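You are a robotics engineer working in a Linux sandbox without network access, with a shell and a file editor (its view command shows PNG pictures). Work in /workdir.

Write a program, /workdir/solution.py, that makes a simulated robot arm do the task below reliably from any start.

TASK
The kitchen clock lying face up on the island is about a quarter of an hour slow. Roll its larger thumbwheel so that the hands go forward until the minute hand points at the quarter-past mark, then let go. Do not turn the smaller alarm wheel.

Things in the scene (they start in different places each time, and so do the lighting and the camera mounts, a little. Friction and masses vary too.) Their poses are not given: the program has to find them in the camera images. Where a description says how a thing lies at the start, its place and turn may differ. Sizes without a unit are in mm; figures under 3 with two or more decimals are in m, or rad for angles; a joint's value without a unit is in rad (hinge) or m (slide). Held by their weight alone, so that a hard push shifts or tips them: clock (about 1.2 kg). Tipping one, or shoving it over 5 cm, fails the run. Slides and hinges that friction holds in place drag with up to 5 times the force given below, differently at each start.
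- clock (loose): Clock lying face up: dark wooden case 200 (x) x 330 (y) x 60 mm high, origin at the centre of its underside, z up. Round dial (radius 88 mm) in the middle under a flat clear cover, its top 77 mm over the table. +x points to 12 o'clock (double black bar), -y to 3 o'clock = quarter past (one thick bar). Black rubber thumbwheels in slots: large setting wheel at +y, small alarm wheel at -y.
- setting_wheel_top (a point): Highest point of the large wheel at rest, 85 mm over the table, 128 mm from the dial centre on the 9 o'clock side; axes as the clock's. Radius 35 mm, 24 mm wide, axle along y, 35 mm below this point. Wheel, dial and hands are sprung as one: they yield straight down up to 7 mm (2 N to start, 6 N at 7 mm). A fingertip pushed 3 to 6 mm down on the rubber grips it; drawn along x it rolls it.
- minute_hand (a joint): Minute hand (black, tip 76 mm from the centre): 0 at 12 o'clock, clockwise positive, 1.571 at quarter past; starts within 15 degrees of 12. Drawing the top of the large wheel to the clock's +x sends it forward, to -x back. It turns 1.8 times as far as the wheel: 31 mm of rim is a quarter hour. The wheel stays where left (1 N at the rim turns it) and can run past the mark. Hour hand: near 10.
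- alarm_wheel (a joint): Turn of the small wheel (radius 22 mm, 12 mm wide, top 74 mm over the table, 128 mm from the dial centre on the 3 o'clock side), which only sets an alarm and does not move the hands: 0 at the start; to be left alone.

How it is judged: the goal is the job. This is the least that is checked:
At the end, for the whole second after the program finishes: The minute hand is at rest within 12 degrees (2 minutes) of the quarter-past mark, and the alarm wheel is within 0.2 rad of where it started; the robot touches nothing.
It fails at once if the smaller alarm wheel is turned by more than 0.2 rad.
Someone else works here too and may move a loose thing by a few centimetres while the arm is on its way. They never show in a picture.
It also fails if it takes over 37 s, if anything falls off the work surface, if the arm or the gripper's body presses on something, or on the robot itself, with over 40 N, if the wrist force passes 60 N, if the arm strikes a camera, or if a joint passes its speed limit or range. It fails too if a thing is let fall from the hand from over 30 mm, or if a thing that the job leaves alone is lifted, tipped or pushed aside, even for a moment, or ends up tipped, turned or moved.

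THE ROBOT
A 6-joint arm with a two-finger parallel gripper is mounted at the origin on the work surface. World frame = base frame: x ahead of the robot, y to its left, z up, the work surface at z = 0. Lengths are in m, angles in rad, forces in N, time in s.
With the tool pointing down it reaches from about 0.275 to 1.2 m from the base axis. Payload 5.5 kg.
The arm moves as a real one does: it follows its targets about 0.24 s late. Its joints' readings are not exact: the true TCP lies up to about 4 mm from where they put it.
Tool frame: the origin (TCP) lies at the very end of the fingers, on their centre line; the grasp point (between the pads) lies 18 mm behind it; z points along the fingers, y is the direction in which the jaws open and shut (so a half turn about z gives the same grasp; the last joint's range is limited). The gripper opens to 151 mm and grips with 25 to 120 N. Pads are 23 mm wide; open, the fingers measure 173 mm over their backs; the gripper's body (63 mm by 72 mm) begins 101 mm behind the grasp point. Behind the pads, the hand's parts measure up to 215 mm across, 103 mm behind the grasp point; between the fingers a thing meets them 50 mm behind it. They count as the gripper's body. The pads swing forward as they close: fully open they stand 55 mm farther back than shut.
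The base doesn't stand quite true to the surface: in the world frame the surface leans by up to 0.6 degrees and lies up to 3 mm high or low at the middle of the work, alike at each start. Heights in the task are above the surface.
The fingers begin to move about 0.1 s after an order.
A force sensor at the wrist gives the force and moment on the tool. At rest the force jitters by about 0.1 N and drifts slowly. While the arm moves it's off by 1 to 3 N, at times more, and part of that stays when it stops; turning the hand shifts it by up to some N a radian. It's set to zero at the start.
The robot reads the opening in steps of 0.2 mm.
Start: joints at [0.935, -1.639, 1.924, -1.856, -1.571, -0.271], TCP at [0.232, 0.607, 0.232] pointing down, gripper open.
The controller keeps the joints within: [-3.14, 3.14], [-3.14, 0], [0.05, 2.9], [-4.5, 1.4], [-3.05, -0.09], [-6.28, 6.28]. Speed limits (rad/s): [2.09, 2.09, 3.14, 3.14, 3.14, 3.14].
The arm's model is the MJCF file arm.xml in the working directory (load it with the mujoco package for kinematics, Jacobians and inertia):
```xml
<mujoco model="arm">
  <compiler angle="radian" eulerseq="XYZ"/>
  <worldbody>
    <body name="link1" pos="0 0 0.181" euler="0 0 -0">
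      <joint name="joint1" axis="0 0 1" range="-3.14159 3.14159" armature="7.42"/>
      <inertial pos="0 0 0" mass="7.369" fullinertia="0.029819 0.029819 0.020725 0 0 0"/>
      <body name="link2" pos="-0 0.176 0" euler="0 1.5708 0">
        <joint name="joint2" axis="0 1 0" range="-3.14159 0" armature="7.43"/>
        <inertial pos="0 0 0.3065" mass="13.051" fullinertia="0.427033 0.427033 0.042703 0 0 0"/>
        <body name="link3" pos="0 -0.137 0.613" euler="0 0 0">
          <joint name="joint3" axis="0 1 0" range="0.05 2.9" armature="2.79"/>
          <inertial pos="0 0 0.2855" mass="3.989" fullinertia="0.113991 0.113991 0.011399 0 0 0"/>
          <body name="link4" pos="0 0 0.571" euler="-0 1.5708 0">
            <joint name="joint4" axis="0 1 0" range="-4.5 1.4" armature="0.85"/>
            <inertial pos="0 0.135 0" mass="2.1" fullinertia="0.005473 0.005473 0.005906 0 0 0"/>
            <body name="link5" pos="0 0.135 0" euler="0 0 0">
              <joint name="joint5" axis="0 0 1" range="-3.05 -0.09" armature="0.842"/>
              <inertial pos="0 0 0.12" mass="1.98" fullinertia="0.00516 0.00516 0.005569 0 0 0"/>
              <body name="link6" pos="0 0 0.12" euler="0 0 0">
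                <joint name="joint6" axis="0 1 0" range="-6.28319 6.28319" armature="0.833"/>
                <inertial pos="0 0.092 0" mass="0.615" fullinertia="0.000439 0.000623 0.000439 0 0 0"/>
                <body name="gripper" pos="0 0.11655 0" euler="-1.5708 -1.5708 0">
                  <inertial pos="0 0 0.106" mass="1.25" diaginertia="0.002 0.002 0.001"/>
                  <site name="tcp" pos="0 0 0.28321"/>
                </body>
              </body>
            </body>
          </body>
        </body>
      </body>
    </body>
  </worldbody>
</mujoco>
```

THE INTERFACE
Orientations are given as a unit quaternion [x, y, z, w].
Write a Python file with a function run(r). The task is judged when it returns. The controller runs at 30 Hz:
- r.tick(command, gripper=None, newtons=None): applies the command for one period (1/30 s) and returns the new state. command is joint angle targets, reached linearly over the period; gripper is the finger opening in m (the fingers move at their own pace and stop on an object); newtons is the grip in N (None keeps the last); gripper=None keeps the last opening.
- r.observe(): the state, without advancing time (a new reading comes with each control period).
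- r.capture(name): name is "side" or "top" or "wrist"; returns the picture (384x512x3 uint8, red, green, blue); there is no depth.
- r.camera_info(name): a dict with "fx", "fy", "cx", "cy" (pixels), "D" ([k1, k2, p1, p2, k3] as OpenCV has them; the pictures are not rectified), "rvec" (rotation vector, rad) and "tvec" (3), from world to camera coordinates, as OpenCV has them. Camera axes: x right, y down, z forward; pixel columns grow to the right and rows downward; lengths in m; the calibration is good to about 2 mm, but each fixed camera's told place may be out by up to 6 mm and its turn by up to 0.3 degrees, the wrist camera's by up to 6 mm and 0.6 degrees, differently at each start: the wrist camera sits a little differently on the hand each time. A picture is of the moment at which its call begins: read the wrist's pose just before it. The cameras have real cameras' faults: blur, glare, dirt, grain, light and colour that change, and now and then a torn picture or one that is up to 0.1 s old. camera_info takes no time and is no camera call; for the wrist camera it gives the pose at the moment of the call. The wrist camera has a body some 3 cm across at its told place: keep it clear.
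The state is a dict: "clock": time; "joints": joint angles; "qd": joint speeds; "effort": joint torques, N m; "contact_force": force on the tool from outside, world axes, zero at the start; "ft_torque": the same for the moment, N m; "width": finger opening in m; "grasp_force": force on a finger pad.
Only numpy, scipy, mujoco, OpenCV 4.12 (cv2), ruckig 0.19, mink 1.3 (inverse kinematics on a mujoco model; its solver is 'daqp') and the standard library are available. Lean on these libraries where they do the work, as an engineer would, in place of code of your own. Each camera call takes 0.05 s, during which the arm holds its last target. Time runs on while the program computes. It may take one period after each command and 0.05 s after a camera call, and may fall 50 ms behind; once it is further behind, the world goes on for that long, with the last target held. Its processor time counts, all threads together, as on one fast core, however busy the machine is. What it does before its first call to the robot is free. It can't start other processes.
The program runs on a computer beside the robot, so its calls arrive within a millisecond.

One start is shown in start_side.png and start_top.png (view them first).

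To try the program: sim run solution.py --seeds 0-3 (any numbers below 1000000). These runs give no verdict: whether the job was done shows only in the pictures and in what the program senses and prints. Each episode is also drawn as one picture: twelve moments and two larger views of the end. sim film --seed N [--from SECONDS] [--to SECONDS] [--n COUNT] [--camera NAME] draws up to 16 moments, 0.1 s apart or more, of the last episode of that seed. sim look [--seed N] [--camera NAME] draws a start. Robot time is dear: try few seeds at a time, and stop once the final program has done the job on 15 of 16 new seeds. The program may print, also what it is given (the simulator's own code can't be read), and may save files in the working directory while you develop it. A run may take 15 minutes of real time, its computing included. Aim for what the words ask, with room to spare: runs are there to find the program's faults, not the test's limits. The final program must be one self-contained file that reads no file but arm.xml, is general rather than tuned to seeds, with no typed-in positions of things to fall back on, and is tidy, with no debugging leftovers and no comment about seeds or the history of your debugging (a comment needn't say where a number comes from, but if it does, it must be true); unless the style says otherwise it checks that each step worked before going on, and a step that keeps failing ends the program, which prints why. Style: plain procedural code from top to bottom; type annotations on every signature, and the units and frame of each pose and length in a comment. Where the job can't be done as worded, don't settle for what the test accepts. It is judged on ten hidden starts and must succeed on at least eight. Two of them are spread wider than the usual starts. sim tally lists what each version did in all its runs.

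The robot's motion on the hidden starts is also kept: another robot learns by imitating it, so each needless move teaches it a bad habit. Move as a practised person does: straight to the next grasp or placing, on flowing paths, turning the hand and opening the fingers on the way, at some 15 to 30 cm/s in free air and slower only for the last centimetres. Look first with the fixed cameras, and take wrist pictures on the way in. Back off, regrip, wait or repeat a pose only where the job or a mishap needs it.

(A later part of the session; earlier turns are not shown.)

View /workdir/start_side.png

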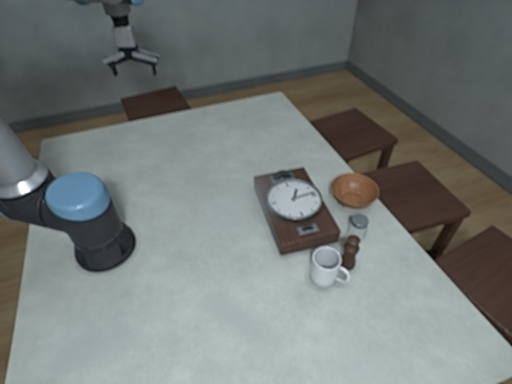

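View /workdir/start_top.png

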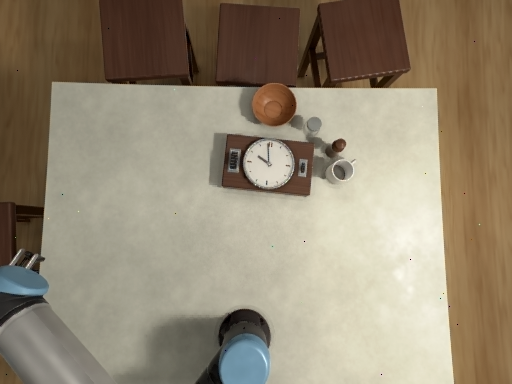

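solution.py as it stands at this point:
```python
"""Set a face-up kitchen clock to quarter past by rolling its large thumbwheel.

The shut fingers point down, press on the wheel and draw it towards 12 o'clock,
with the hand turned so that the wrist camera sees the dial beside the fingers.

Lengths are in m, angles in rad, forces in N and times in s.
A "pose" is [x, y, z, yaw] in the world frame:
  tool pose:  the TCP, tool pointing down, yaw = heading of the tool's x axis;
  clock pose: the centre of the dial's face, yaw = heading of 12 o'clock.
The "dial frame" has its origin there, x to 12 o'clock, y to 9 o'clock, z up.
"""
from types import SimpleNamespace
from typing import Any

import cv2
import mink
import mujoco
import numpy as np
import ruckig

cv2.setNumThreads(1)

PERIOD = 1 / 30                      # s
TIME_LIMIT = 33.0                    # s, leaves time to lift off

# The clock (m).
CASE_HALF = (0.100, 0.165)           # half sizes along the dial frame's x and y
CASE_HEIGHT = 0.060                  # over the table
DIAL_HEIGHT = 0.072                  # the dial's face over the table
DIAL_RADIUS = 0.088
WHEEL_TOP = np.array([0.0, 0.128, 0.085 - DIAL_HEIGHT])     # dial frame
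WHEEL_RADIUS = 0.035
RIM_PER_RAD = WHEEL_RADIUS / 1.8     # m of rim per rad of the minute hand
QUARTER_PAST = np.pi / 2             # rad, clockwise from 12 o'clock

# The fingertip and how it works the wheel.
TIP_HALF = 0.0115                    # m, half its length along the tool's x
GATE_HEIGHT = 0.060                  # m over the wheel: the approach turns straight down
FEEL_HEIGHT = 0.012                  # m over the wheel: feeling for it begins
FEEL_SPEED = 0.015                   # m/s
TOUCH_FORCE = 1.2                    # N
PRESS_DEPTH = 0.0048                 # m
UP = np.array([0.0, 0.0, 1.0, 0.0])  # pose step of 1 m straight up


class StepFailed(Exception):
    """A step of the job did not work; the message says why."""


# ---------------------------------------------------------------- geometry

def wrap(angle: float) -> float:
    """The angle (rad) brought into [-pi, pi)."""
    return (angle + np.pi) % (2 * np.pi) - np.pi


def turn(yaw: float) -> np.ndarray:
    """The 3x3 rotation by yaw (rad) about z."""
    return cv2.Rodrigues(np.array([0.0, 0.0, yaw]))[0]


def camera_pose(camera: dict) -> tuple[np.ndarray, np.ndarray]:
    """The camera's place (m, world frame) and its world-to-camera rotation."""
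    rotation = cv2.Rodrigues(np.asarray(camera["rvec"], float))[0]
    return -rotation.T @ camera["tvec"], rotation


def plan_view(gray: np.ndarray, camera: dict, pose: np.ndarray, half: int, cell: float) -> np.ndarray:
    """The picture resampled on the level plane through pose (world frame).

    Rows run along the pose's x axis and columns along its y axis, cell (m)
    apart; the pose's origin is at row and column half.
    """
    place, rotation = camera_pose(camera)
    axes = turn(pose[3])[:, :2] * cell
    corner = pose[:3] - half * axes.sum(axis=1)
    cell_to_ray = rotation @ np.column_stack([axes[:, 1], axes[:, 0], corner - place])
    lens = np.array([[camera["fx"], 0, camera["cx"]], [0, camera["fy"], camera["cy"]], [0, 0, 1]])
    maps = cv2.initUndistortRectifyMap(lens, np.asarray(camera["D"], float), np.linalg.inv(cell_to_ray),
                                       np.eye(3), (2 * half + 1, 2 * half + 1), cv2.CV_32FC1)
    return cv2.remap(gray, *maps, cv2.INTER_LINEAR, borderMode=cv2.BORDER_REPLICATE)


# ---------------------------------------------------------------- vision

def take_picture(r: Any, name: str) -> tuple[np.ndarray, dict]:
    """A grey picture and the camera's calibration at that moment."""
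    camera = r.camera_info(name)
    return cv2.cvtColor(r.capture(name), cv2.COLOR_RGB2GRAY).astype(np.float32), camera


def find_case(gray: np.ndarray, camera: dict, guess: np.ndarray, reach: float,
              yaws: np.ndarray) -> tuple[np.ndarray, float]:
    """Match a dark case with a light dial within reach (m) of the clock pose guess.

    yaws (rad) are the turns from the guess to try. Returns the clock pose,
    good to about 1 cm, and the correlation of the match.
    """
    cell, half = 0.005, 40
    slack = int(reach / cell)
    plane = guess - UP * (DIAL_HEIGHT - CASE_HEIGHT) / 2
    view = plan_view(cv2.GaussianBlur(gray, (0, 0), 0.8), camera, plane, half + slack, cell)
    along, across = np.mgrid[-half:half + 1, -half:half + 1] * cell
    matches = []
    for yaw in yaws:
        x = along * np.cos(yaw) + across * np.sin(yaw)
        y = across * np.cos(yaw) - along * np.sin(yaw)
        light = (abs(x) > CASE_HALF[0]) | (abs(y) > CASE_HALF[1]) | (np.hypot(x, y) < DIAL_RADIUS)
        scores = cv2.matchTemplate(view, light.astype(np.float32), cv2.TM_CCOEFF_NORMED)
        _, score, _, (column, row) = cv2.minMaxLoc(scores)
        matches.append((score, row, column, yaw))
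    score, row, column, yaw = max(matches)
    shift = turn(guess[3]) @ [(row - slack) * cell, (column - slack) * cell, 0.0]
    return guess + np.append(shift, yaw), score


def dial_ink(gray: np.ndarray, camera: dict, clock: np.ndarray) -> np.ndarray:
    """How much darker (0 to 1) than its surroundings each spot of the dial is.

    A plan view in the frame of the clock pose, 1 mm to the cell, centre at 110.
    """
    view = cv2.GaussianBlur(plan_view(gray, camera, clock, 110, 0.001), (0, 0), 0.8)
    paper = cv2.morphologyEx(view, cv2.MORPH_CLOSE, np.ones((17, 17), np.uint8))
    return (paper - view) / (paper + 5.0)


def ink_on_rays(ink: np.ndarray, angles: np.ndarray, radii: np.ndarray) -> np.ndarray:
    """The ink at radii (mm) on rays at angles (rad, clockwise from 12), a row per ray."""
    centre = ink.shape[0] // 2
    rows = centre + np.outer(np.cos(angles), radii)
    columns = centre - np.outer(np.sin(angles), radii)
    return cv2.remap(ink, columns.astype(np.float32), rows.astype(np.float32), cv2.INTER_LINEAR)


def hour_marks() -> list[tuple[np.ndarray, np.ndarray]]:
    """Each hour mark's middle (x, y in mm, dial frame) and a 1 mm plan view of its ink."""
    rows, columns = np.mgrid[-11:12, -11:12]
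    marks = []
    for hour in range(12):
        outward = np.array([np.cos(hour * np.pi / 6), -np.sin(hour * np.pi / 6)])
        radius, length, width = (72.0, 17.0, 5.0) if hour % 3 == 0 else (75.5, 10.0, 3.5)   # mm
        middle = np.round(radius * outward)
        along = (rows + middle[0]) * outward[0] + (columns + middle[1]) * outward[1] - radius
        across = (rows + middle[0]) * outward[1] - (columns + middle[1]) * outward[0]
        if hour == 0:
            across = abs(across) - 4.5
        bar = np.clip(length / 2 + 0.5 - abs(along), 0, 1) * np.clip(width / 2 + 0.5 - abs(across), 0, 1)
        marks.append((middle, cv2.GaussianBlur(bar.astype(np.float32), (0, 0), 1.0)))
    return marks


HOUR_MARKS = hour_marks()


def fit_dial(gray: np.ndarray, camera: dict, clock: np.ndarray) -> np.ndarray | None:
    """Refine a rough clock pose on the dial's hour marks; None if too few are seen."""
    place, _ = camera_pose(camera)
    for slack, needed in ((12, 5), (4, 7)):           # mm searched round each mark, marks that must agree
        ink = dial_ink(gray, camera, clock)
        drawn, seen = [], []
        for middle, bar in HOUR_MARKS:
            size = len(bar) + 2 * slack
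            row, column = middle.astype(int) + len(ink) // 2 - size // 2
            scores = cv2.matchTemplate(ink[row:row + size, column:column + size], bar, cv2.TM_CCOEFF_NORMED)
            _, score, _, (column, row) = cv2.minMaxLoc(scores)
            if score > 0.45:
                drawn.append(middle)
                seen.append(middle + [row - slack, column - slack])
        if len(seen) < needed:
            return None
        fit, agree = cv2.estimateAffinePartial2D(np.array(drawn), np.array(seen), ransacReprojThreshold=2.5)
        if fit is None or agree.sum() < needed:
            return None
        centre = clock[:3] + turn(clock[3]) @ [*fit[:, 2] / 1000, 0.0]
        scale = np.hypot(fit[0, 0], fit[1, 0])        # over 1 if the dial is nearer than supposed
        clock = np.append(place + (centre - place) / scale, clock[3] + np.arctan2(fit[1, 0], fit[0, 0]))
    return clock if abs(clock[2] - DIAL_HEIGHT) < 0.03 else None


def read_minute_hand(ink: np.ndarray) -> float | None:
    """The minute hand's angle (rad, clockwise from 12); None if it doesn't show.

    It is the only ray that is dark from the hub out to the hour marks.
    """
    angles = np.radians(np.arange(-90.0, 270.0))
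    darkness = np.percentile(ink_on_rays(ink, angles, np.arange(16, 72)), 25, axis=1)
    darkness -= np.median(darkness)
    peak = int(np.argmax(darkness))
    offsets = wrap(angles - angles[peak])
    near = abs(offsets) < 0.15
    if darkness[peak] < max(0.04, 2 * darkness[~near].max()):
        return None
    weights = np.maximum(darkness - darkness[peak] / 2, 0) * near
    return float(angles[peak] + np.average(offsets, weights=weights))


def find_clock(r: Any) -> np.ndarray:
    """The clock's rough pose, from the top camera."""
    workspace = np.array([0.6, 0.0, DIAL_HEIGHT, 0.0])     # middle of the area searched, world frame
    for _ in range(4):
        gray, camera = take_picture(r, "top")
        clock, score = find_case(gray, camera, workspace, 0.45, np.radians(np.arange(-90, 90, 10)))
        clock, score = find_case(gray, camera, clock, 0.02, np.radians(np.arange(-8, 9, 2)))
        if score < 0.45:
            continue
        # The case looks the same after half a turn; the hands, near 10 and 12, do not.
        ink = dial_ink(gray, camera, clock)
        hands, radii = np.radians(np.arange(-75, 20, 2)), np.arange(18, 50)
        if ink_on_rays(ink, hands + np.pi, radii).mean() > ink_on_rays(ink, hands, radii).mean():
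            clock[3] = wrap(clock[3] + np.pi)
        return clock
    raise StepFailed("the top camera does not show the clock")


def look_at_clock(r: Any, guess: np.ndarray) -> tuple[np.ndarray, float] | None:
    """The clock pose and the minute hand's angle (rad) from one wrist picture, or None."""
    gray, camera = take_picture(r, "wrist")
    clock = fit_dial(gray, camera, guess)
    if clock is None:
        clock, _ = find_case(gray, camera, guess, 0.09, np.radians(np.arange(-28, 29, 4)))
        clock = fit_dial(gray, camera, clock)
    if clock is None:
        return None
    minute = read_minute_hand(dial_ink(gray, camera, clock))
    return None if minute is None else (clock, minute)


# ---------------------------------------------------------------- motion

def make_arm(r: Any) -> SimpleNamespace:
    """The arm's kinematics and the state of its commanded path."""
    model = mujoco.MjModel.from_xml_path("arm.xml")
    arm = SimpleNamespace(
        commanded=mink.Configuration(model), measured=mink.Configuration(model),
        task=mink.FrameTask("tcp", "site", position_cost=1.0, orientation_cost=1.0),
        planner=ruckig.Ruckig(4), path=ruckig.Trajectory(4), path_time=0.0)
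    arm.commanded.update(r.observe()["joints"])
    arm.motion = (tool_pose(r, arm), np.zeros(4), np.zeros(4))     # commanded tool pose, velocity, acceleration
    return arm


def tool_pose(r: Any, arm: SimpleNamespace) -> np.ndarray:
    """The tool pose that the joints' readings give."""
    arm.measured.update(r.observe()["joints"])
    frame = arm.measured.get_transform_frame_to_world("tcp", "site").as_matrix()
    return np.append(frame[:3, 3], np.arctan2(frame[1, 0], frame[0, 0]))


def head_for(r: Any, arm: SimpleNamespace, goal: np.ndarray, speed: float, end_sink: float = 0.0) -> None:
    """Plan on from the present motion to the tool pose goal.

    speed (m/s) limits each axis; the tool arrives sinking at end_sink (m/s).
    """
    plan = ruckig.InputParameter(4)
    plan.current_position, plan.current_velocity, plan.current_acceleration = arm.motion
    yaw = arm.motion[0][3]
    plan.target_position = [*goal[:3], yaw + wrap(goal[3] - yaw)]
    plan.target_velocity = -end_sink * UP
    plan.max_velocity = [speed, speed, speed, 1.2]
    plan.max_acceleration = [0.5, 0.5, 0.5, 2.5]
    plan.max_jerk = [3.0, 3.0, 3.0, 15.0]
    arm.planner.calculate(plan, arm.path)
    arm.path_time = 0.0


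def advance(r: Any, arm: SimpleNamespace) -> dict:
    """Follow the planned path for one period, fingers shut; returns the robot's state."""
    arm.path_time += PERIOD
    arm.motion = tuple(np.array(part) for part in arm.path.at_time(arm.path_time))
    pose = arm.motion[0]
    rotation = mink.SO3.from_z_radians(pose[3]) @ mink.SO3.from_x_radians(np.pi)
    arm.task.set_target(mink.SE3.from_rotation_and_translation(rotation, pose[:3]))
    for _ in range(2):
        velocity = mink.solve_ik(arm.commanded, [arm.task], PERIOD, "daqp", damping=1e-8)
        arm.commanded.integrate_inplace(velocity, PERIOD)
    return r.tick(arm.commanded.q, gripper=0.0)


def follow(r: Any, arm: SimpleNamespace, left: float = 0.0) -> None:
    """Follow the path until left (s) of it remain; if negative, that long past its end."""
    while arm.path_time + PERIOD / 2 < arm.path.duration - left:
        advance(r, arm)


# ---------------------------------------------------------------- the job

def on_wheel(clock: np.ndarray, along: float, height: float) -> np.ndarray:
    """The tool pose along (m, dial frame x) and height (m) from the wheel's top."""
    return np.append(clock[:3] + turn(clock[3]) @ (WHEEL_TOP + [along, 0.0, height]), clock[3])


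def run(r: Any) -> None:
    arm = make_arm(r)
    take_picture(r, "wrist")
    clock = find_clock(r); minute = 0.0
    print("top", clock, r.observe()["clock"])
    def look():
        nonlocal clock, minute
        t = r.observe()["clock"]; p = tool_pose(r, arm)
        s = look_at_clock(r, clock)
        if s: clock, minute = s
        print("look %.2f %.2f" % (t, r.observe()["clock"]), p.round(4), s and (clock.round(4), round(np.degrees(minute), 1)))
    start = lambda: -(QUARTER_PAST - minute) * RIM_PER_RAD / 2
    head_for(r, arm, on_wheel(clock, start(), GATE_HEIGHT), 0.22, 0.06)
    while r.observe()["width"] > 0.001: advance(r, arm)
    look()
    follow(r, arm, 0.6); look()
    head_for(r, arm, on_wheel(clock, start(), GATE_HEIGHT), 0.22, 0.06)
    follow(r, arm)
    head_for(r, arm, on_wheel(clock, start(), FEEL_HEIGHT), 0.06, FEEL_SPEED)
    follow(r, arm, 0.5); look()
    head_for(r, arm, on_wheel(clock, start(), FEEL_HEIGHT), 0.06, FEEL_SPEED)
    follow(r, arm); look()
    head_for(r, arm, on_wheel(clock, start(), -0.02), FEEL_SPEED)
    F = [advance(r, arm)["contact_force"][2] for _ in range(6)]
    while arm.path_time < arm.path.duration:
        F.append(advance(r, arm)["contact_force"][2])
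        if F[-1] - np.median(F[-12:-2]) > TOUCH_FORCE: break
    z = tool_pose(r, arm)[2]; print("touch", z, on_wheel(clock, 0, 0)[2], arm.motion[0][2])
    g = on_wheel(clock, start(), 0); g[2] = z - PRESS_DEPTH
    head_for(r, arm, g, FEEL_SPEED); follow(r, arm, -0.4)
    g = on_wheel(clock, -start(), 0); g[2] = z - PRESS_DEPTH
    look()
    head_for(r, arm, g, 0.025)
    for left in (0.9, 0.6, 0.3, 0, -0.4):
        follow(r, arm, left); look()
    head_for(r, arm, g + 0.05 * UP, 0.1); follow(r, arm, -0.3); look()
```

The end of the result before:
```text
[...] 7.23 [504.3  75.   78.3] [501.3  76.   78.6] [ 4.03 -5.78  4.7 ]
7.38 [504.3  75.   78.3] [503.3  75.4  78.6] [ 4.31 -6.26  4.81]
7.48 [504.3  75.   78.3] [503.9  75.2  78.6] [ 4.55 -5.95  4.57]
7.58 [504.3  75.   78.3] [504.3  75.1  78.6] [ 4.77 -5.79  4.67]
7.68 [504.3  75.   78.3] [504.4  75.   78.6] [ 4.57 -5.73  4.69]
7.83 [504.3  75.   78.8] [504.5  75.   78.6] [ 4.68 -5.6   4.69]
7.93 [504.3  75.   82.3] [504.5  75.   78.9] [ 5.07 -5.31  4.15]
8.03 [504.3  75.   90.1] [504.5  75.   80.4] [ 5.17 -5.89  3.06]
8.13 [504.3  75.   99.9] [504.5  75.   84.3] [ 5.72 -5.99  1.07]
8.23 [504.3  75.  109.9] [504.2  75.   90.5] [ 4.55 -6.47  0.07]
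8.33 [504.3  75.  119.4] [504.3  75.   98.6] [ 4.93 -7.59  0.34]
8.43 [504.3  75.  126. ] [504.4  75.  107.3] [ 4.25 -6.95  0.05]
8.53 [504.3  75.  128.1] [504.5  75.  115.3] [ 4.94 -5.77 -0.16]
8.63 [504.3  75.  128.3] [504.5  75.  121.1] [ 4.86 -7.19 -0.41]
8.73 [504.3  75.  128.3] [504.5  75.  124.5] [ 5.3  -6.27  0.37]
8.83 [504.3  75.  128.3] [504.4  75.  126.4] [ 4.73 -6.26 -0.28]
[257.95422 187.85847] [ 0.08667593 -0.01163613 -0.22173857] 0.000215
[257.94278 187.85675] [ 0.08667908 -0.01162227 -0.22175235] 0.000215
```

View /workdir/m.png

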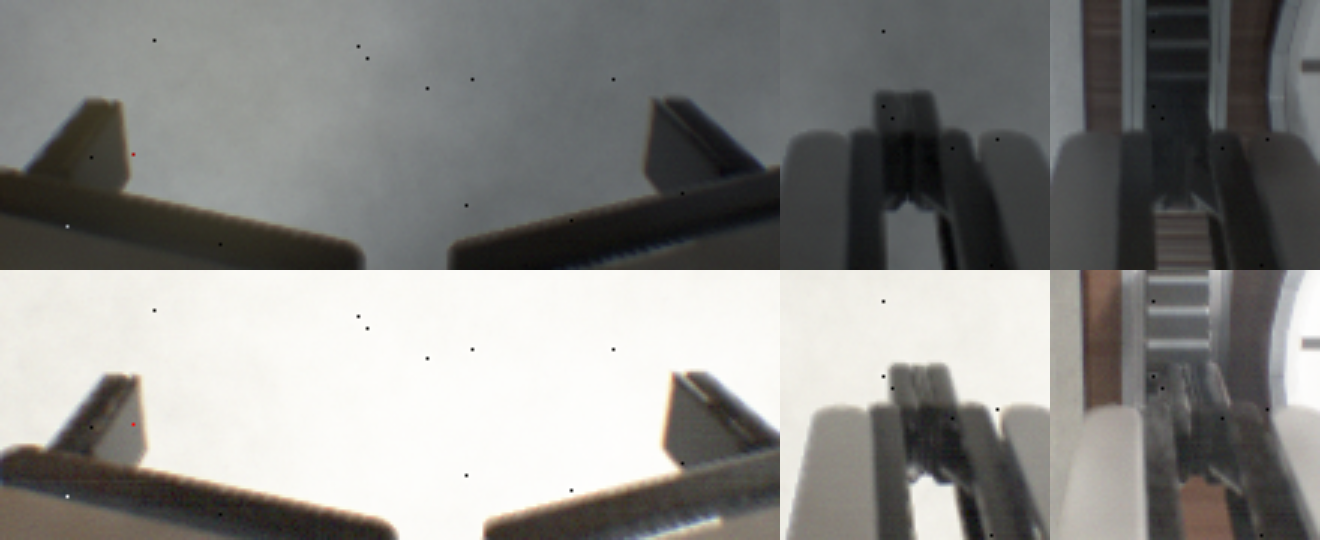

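```bash
cd /workdir; python - <<'E'
s=open('solution.py').read()
s=s[:s.index('# ---------------------------------------------------------------- the job')]
a=s.index('PERIOD = 1 / 30'); b=s.index('class StepFailed')
s=s[:a]+'''PERIOD = 1 / 30                      # s
LAST_START = 26.0                    # s: a stroke begun later might not end in time
UP = np.array([0.0, 0.0, 1.0, 0.0])  # the change of pose for 1 m straight up

# The clock.
CASE_HALF = (0.100, 0.165)           # m, half sizes along the dial frame's x and y
CASE_HEIGHT = 0.060                  # m over the table
DIAL_HEIGHT = 0.069                  # m, the dial's face over the table
DIAL_RADIUS = 0.088                  # m
WHEEL_TOP = np.array([0.0, 0.128, 0.085 - DIAL_HEIGHT])     # m, dial frame
WHEEL_RADIUS = 0.035                 # m
RIM_PER_RAD = WHEEL_RADIUS / 1.8     # m of rim per rad of the minute hand
SPRING_PRELOAD = 2.0                 # N at which the wheel starts to yield
SPRING_RATE = 4.0 / 0.007            # N/m
QUARTER_PAST = np.pi / 2             # rad, clockwise from 12 o'clock

# The end of the shut fingers, and how it works the wheel.
TIP_HALF = (0.0115, 0.010)           # m, half sizes along the tool's x and y
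GATE_HEIGHT = 0.060                  # m over the wheel, where the approach turns straight down
FEEL_HEIGHT = 0.010                  # m over the wheel, where feeling for it begins
CLEAR_HEIGHT = 0.045                 # m over the wheel after letting go
STROKE_REACH = 0.023                 # m that the TCP may go either side of the wheel's top
PRESS_DEPTHS = (0.005, 0.0058, 0.0062)       # m, for the first stroke and any further ones
TOUCH_FORCE = 1.3                    # N
GRIP_FORCE = 3.2                     # N, the least that counts as pressed
TRAVEL_SPEED = 0.21                  # m/s
LIFT_SPEED = 0.15                    # m/s
SINK_SPEED = 0.06                    # m/s
FEEL_SPEED = 0.015                   # m/s
ROLL_SPEED = 0.03                    # m/s
TRIM_ERROR = np.radians(3.5)         # rad: a hand further off is trimmed before letting go
DONE_ERROR = np.radians(6.0)         # rad: a hand further off after letting go gets a new stroke


'''+s[b:]
s=s.replace('''def take_picture(r: Any, name: str) -> tuple[np.ndarray, dict]:
    """A grey picture and the camera's calibration at that moment."""
    camera = r.camera_info(name)
    return cv2.cvtColor(r.capture(name), cv2.COLOR_RGB2GRAY).astype(np.float32), camera
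''','''def take_picture(r: Any, name: str) -> tuple[np.ndarray, dict]:
    """A grey picture and the camera's calibration at that moment."""
    camera = dict(r.camera_info(name))
    return cv2.cvtColor(r.capture(name), cv2.COLOR_RGB2GRAY).astype(np.float32), camera


def measure_mount_error(r: Any, tool: np.ndarray) -> np.ndarray | None:
    """What to add to the wrist camera's tvec (m, camera frame); None if the fingertip isn't seen.

    The shut fingertip at the tool pose shows as a dark block against the table,
    and belongs where the calibration projects it.
    """
    gray, camera = take_picture(r, "wrist")
    edge = tool[:3] + turn(tool[3]) @ [TIP_HALF[0], 0.0, 0.0]     # the tip's edge on the camera's side
    x, y, depth = camera_pose(camera)[1] @ edge + camera["tvec"]
    focal = np.array([camera["fx"], camera["fy"]])
    pixel = focal * [x, y] / depth + [camera["cx"], camera["cy"]]
    rows, columns = np.mgrid[-8:9, -16:17]
    half_width = TIP_HALF[1] * camera["fx"] / depth               # pixels
    block = np.clip(rows + 0.5, 0, 1) * np.clip(half_width + 0.5 - abs(columns), 0, 1)
    slack = 11                                                    # pixels
    window = cv2.getRectSubPix(gray, (block.shape[1] + 2 * slack, block.shape[0] + 2 * slack), tuple(pixel))
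    scores = cv2.matchTemplate(window, 1 - block.astype(np.float32), cv2.TM_CCOEFF_NORMED)
    _, score, _, best = cv2.minMaxLoc(scores)
    return np.append((np.array(best) - slack) / focal * depth, 0.0) if score > 0.8 else None
''')
s=s.replace('''def look_at_clock(r: Any, guess: np.ndarray) -> tuple[np.ndarray, float] | None:
    """The clock pose and the minute hand's angle (rad) from one wrist picture, or None."""
    gray, camera = take_picture(r, "wrist")
    clock = fit_dial(gray, camera, guess)
    if clock is None:
        clock, _ = find_case(gray, camera, guess, 0.09, np.radians(np.arange(-28, 29, 4)))
        clock = fit_dial(gray, camera, clock)
    if clock is None:
        return None
    minute = read_minute_hand(dial_ink(gray, camera, clock))
    return None if minute is None else (clock, minute)
''','''def glance(r: Any, seen: SimpleNamespace) -> bool:
    """Update seen.clock (pose) and seen.minute (rad) from one wrist picture, if it shows them."""
    gray, camera = take_picture(r, "wrist")
    camera["tvec"] = camera["tvec"] + seen.mount_error
    rough, _ = find_case(gray, camera, seen.clock, 0.09, np.radians(np.arange(-28, 29, 4)))
    for guess in (rough, seen.clock):
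        clock = fit_dial(gray, camera, guess)
        minute = None if clock is None else read_minute_hand(dial_ink(gray, camera, clock))
        if minute is not None:
            seen.clock, seen.minute = clock, minute
            return True
    return False


def read_clock(r: Any, seen: SimpleNamespace) -> None:
    """Update what is seen of the clock, taking further pictures if one is spoiled."""
    if not any(glance(r, seen) for _ in range(8)):
        raise StepFailed("the wrist camera cannot read the dial")
''')
s=s.replace("def head_for(r: Any, arm","def head_for(arm")
s+='''# ---------------------------------------------------------------- the job

def on_wheel(clock: np.ndarray, along: float, height: float) -> np.ndarray:
    """The tool pose along (m, dial frame x) and height (m, up) from the wheel's top."""
    return np.append(clock[:3] + turn(clock[3]) @ (WHEEL_TOP + [along, 0.0, height]), clock[3])


def along_wheel(clock: np.ndarray, tool: np.ndarray) -> float:
    """How far (m, dial frame x) the tool pose is past the wheel's top."""
    return float((tool - clock)[:3] @ turn(clock[3])[:, 0])


def rim_drop(along: float) -> float:
    """How much lower (m) than on the wheel's top the flat tip meets the rim, along (m) from it."""
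    return max(abs(along) - TIP_HALF[0], 0.0) ** 2 / (2 * WHEEL_RADIUS)


def rim_to_go(seen: SimpleNamespace) -> float:
    """The travel of the rim (m, dial frame x) that brings the minute hand to the mark."""
    return wrap(QUARTER_PAST - seen.minute) * RIM_PER_RAD


def over_stroke_start(seen: SimpleNamespace, height: float) -> np.ndarray:
    """The tool pose, height (m) over the wheel, from which the stroke is centred on its top."""
    return on_wheel(seen.clock, float(np.clip(-rim_to_go(seen) / 2, -STROKE_REACH, STROKE_REACH)), height)


def travel(r: Any, arm: SimpleNamespace, seen: SimpleNamespace) -> None:
    """Carry the hand over the wheel, shutting the fingers and looking on the way."""
    look_ahead = 0.6                                   # s before the end of the path
    head_for(arm, over_stroke_start(seen, GATE_HEIGHT), TRAVEL_SPEED, SINK_SPEED)
    shut_periods = 0
    while arm.path_time < arm.path.duration - look_ahead:
        shut_periods += advance(r, arm)["width"] < 0.001
        if shut_periods in (4, 10, 16) and (error := measure_mount_error(r, tool_pose(r, arm))) is not None:
            seen.mount_error = error
            break
    follow(r, arm, look_ahead)
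    if glance(r, seen):
        head_for(arm, over_stroke_start(seen, GATE_HEIGHT), TRAVEL_SPEED, SINK_SPEED)
    follow(r, arm)


def descend(r: Any, arm: SimpleNamespace, seen: SimpleNamespace) -> None:
    """Sink to just over the wheel, following the clock if it has been moved."""
    head_for(arm, over_stroke_start(seen, FEEL_HEIGHT), SINK_SPEED, FEEL_SPEED)
    follow(r, arm, 0.5)
    if glance(r, seen):
        head_for(arm, over_stroke_start(seen, FEEL_HEIGHT), SINK_SPEED, FEEL_SPEED)
    follow(r, arm)
    if r.observe()["width"] > 0.003:
        raise StepFailed("the fingers did not shut")
    for _ in range(4):
        read_clock(r, seen)
        goal = over_stroke_start(seen, FEEL_HEIGHT)
        if np.linalg.norm((goal - arm.motion[0])[:2]) < 0.006:
            return
        head_for(arm, goal, SINK_SPEED)
        follow(r, arm, -0.2)
    raise StepFailed("the clock does not stay under the fingers")


def mean_lift(r: Any, arm: SimpleNamespace, periods: int) -> float:
    """Follow the path for some periods; returns the median upward force (N) on the tool."""
    return float(np.median([advance(r, arm)["contact_force"][2] for _ in range(periods)]))


def press(r: Any, arm: SimpleNamespace, seen: SimpleNamespace, depth: float) -> None:
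    """Feel for the wheel and push it down by depth (m)."""
    lowest = over_stroke_start(seen, -0.016)
    head_for(arm, over_stroke_start(seen, 0.0), FEEL_SPEED, FEEL_SPEED)
    unloaded = mean_lift(r, arm, 7)
    for _ in range(3):
        forces = [0.0, 0.0]
        while min(forces[-2:]) < TOUCH_FORCE:
            if arm.motion[0][2] < lowest[2]:
                raise StepFailed("the fingertip did not meet the wheel")
            forces.append(advance(r, arm)["contact_force"][2] - unloaded)
        sunk = np.clip((forces[-1] - SPRING_PRELOAD) / SPRING_RATE, 0.0005, 0.002)
        pressed = lowest.copy()
        pressed[2] = tool_pose(r, arm)[2] + sunk - depth
        head_for(arm, pressed, FEEL_SPEED)
        follow(r, arm, -0.1)
        if mean_lift(r, arm, 3) - unloaded > GRIP_FORCE:
            return
        head_for(arm, pressed - 0.002 * UP, FEEL_SPEED, FEEL_SPEED)
    raise StepFailed("the wheel does not push back on the fingertip")


def roll(r: Any, arm: SimpleNamespace, seen: SimpleNamespace) -> None:
    """Draw the pressed wheel until the minute hand is at the mark or the fingertip runs out of rim."""
    to_go = rim_to_go(seen)
    for _ in range(4):
        pose = arm.motion[0]
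        start = along_wheel(seen.clock, pose)
        end = float(np.clip(start + to_go, -STROKE_REACH, STROKE_REACH))
        if abs(end - start) < TRIM_ERROR * RIM_PER_RAD:
            return
        goal = on_wheel(seen.clock, end, 0.0)
        goal[2] = pose[2] + rim_drop(start) - rim_drop(end)
        head_for(arm, goal, ROLL_SPEED)
        follow(r, arm, -0.25)
        tool = tool_pose(r, arm)
        if not any(glance(r, seen) for _ in range(3)):
            return
        still_to_come = along_wheel(seen.clock, goal) - along_wheel(seen.clock, tool)
        to_go = rim_to_go(seen) - still_to_come


def let_go(r: Any, arm: SimpleNamespace) -> None:
    """Lift the fingertip straight off the wheel."""
    head_for(arm, arm.motion[0] + CLEAR_HEIGHT * UP, LIFT_SPEED)
    follow(r, arm, -0.3)


def set_clock(r: Any, arm: SimpleNamespace) -> float:
    """Do the job; returns the minute hand's angle (rad) as seen after letting go."""
    seen = SimpleNamespace(clock=find_clock(r), minute=0.0, mount_error=np.zeros(3))
    travel(r, arm, seen)
    for depth in PRESS_DEPTHS + PRESS_DEPTHS[-1:]:
        try:
            descend(r, arm, seen)
            press(r, arm, seen, depth)
            roll(r, arm, seen)
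        finally:
            let_go(r, arm)
        read_clock(r, seen)
        if abs(wrap(seen.minute - QUARTER_PAST)) < DONE_ERROR:
            return seen.minute
        if r.observe()["clock"] > LAST_START:
            break
    raise StepFailed(f"the minute hand stays at {np.degrees(seen.minute):.0f} degrees")


def run(r: Any) -> None:
    """Set the clock, or say why that failed."""
    try:
        minute = set_clock(r, make_arm(r))
    except StepFailed as failure:
        print(f"Stopped: {failure}.")
    else:
        print(f"Done: the minute hand stands at {np.degrees(minute):.1f} degrees.")
'''
s=s.replace("mean_lift","upward_force")
s=s.replace('''    """Follow the path until left (s) of it remain; if negative, that long past its end."""''','''    """Follow the path until left (s) of it remain; if negative, until that long past its end."""''')
s=s.replace('''the tool arrives sinking at end_sink (m/s).''','''the tool arrives sinking at end_sink (m/s)
    and keeps sinking if the path is followed past its end.''')
open('solution.py','w').write(s)
E
cat >> logwrap.py <<'E'
_g=glance; _m=measure_mount_error; _f=find_clock; _u=upward_force
def glance(r,seen):
    t=r.observe()['clock']; ok=_g(r,seen); print('  gl %.2f'%t,ok,seen.clock.round(4),round(np.degrees(seen.minute),1),r.st['contact_force'].round(1)); return ok
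def measure_mount_error(r,t):
    e=_m(r,t); print('  mount',None if e is None else (e*1000).round(1)); return e
def find_clock(r):
    c=_f(r); print('  top',c.round(3)); return c
def upward_force(r,arm,n):
    f=_u(r,arm,n); print('  F %.2f z %.4f'%(f,tool_pose(r,arm)[2])); return f
E
cat solution.py logwrap.py > dev.py; sim run dev.py --seeds 2-7
```

```text
seed 2: ran (9.42 s)
  peaks (forces smoothed over 0.04 s; joint_speed as a share of its limit): {'wrist_N': 5.14, 'joint_speed': 0.23}
  printed:
      top [0.515 0.    0.069 0.   ]
      mount [3.3 4.1 0. ]
      gl 2.37 True [ 0.51   -0.0056  0.0681  0.0054] -8.0 [-1.6 -0.2  0.1]
      gl 3.48 True [ 0.5089 -0.005   0.0662  0.0088] -9.4 [-1.6 -1.   0.3]
      gl 4.07 True [ 0.5083 -0.0056  0.0651  0.0089] -9.2 [-0.5 -1.3 -0.5]
      F 0.12 z 0.0925
      F 4.43 z 0.0792
      gl 6.92 True [ 0.5089 -0.0043  0.0614  0.0098] 90.7 [-1.5  0.2  4.9]
      gl 8.07 True [ 0.5075 -0.0055  0.0631 -0.0016] 91.6 [-1.4 -0.7  0.4]
    Done: the minute hand stands at 91.6 degrees.
seed 3: ran (9.32 s)
  peaks (forces smoothed over 0.04 s; joint_speed as a share of its limit): {'wrist_N': 0.97, 'joint_speed': 0.23}
  printed:
      top [ 0.635 -0.11   0.069 -0.105]
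      mount [2.2 0.  0. ]
      gl 2.90 True [ 0.6377 -0.1063  0.0676 -0.0915] -4.5 [-0.6 -1.1 -1.7]
      gl 4.55 True [ 0.6363 -0.1065  0.0662 -0.0882] -6.3 [ 0.1 -1.3 -0.2]
      gl 4.97 True [ 0.6361 -0.1054  0.0682  0.4354] 23.8 [-0.2 -1.5 -0.9]
      gl 6.52 False [ 0.6361 -0.1054  0.0682  0.4354] 23.8 [-0.1 -1.1 -0.4]
      gl 6.57 False [ 0.6361 -0.1054  0.0682  0.4354] 23.8 [ 0.1 -0.6  0. ]
      gl 6.62 False [ 0.6361 -0.1054  0.0682  0.4354] 23.8 [ 0.5 -0.6  0.1]
      gl 6.67 False [ 0.6361 -0.1054  0.0682  0.4354] 23.8 [ 0.5 -0.6  0.1]
      gl 6.72 False [ 0.6361 -0.1054  0.0682  0.4354] 23.8 [ 0.2 -0.6 -0.1]
      gl 6.77 False [ 0.6361 -0.1054  0.0682  0.4354] 23.8 [ 0.4 -0.6 -0.1]
      gl 6.82 False [ 0.6361 -0.1054  0.0682  0.4354] 23.8 [ 0.2 -0.9  0. ]
      gl 6.87 False [ 0.6361 -0.1054  0.0682  0.4354] 23.8 [ 0.2 -0.8 -0.2]
    Stopped: the wrist camera cannot read the dial.
seed 4: ran (9.18 s)
  peaks (forces smoothed over 0.04 s; joint_speed as a share of its limit): {'wrist_N': 5.57, 'joint_speed': 0.22}
  printed:
      top [ 0.575 -0.02   0.069 -0.349]
      mount [ 2.2 -2.   0. ]
      gl 2.47 True [ 0.5856 -0.0242  0.0616 -0.3705] 3.2 [0.5 2.8 0.4]
      gl 3.62 True [ 0.5835 -0.0228  0.0618 -0.3648] 2.1 [ 1.6  4.9 -0.1]
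      gl 4.17 True [ 0.5841 -0.022   0.063  -0.3642] 2.6 [0.6 3.2 0.1]
      F -0.33 z 0.0883
      F 3.85 z 0.0798
      gl 6.68 True [ 0.5832 -0.0224  0.0583 -0.3648] 89.2 [-0.6  2.   4.1]
      gl 7.83 True [ 0.5837 -0.022   0.0628 -0.3678] 90.7 [ 1.6  4.3 -0.4]
    Done: the minute hand stands at 90.7 degrees.
seed 5: ran (8.85 s)
  peaks (forces smoothed over 0.04 s; joint_speed as a share of its limit): {'wrist_N': 5.65, 'joint_speed': 0.24}
  printed:
      top [ 0.535  0.14   0.069 -0.384]
      mount [ 3.3 -5.1  0. ]
      gl 1.73 True [ 0.5322  0.1389  0.0659 -0.4   ] -11.7 [ 2.4 -1.6  0.5]
      gl 2.88 True [ 0.5302  0.141   0.0637 -0.3906] -13.0 [ 3.1 -2.  -0.2]
      gl 3.47 True [ 0.5301  0.1414  0.0641 -0.3892] -12.6 [ 2.5 -2.  -0.8]
      F -0.24 z 0.0904
      F 4.29 z 0.0797
      gl 6.25 False [ 0.5301  0.1414  0.0641 -0.3892] -12.6 [ 2.2 -3.6  3.9]
      gl 6.30 False [ 0.5301  0.1414  0.0641 -0.3892] -12.6 [ 2.  -3.6  3.9]
      gl 6.35 False [ 0.5301  0.1414  0.0641 -0.3892] -12.6 [ 2.3 -3.6  3.9]
      gl 7.50 True [ 0.5297  0.1419  0.0641 -0.395 ] 90.8 [ 3.6 -1.8 -0. ]
    Done: the minute hand stands at 90.8 degrees.
seed 6: ran (10.15 s)
  peaks (forces smoothed over 0.04 s; joint_speed as a share of its limit): {'wrist_N': 4.58, 'joint_speed': 0.25}
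  printed:
      top [ 0.465 -0.112  0.069 -0.244]
      mount [4.4 1.  0. ]
      gl 2.90 True [ 0.4715 -0.1149  0.068  -0.2569] -0.5 [ 1.1 -3.3 -0.8]
      gl 3.98 True [ 0.4711 -0.112   0.0707 -0.2525] -1.5 [ 1.7 -4.  -0.4]
      gl 4.50 True [ 0.4711 -0.1123  0.0707 -0.2539] -1.8 [ 2.  -4.9 -0.3]
      F 0.17 z 0.0972
      F 4.09 z 0.0799
      gl 7.65 True [ 0.4702 -0.1126  0.0662 -0.252 ] 90.3 [ 1.4 -4.9  4.2]
      gl 8.80 True [ 0.4705 -0.1119  0.0712 -0.2522] 91.4 [ 1.8 -4.   0.1]
    Done: the minute hand stands at 91.4 degrees.
seed 7: ran (8.72 s)
  peaks (forces smoothed over 0.04 s; joint_speed as a share of its limit): {'wrist_N': 5.07, 'joint_speed': 0.23}
  printed:
      top [ 0.5    0.105  0.069 -0.524]
      mount [0. 1. 0.]
      gl 1.90 True [ 0.5041  0.1014  0.0675 -0.5598] 14.8 [ 1.  -1.8 -1. ]
      gl 3.05 True [ 0.5015  0.1033  0.068  -0.5559] 14.1 [-1.  -3.  -0.2]
      gl 3.57 True [ 0.5019  0.104   0.0691 -0.5542] 14.4 [-1.6 -2.1 -0.3]
      F -0.35 z 0.0949
      F 4.47 z 0.0807
      gl 6.22 True [ 0.5031  0.1044  0.0678 -0.5535] 87.9 [-3.3 -4.3  3.7]
      gl 7.37 True [ 0.5022  0.1041  0.0702 -0.5552] 90.0 [-1.2 -2.6  0.1]
    Done: the minute hand stands at 90.0 degrees.
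seed 2 drawn, picture: /workdir/pics/film_10_2.png
seed 3 drawn, picture: /workdir/pics/film_10_3.png
seed 4 drawn, picture: /workdir/pics/film_10_4.png
seed 5 drawn, picture: /workdir/pics/film_10_5.png
seed 6 drawn, picture: /workdir/pics/film_10_6.png
seed 7 drawn, picture: /workdir/pics/film_10_7.png
6 run
```

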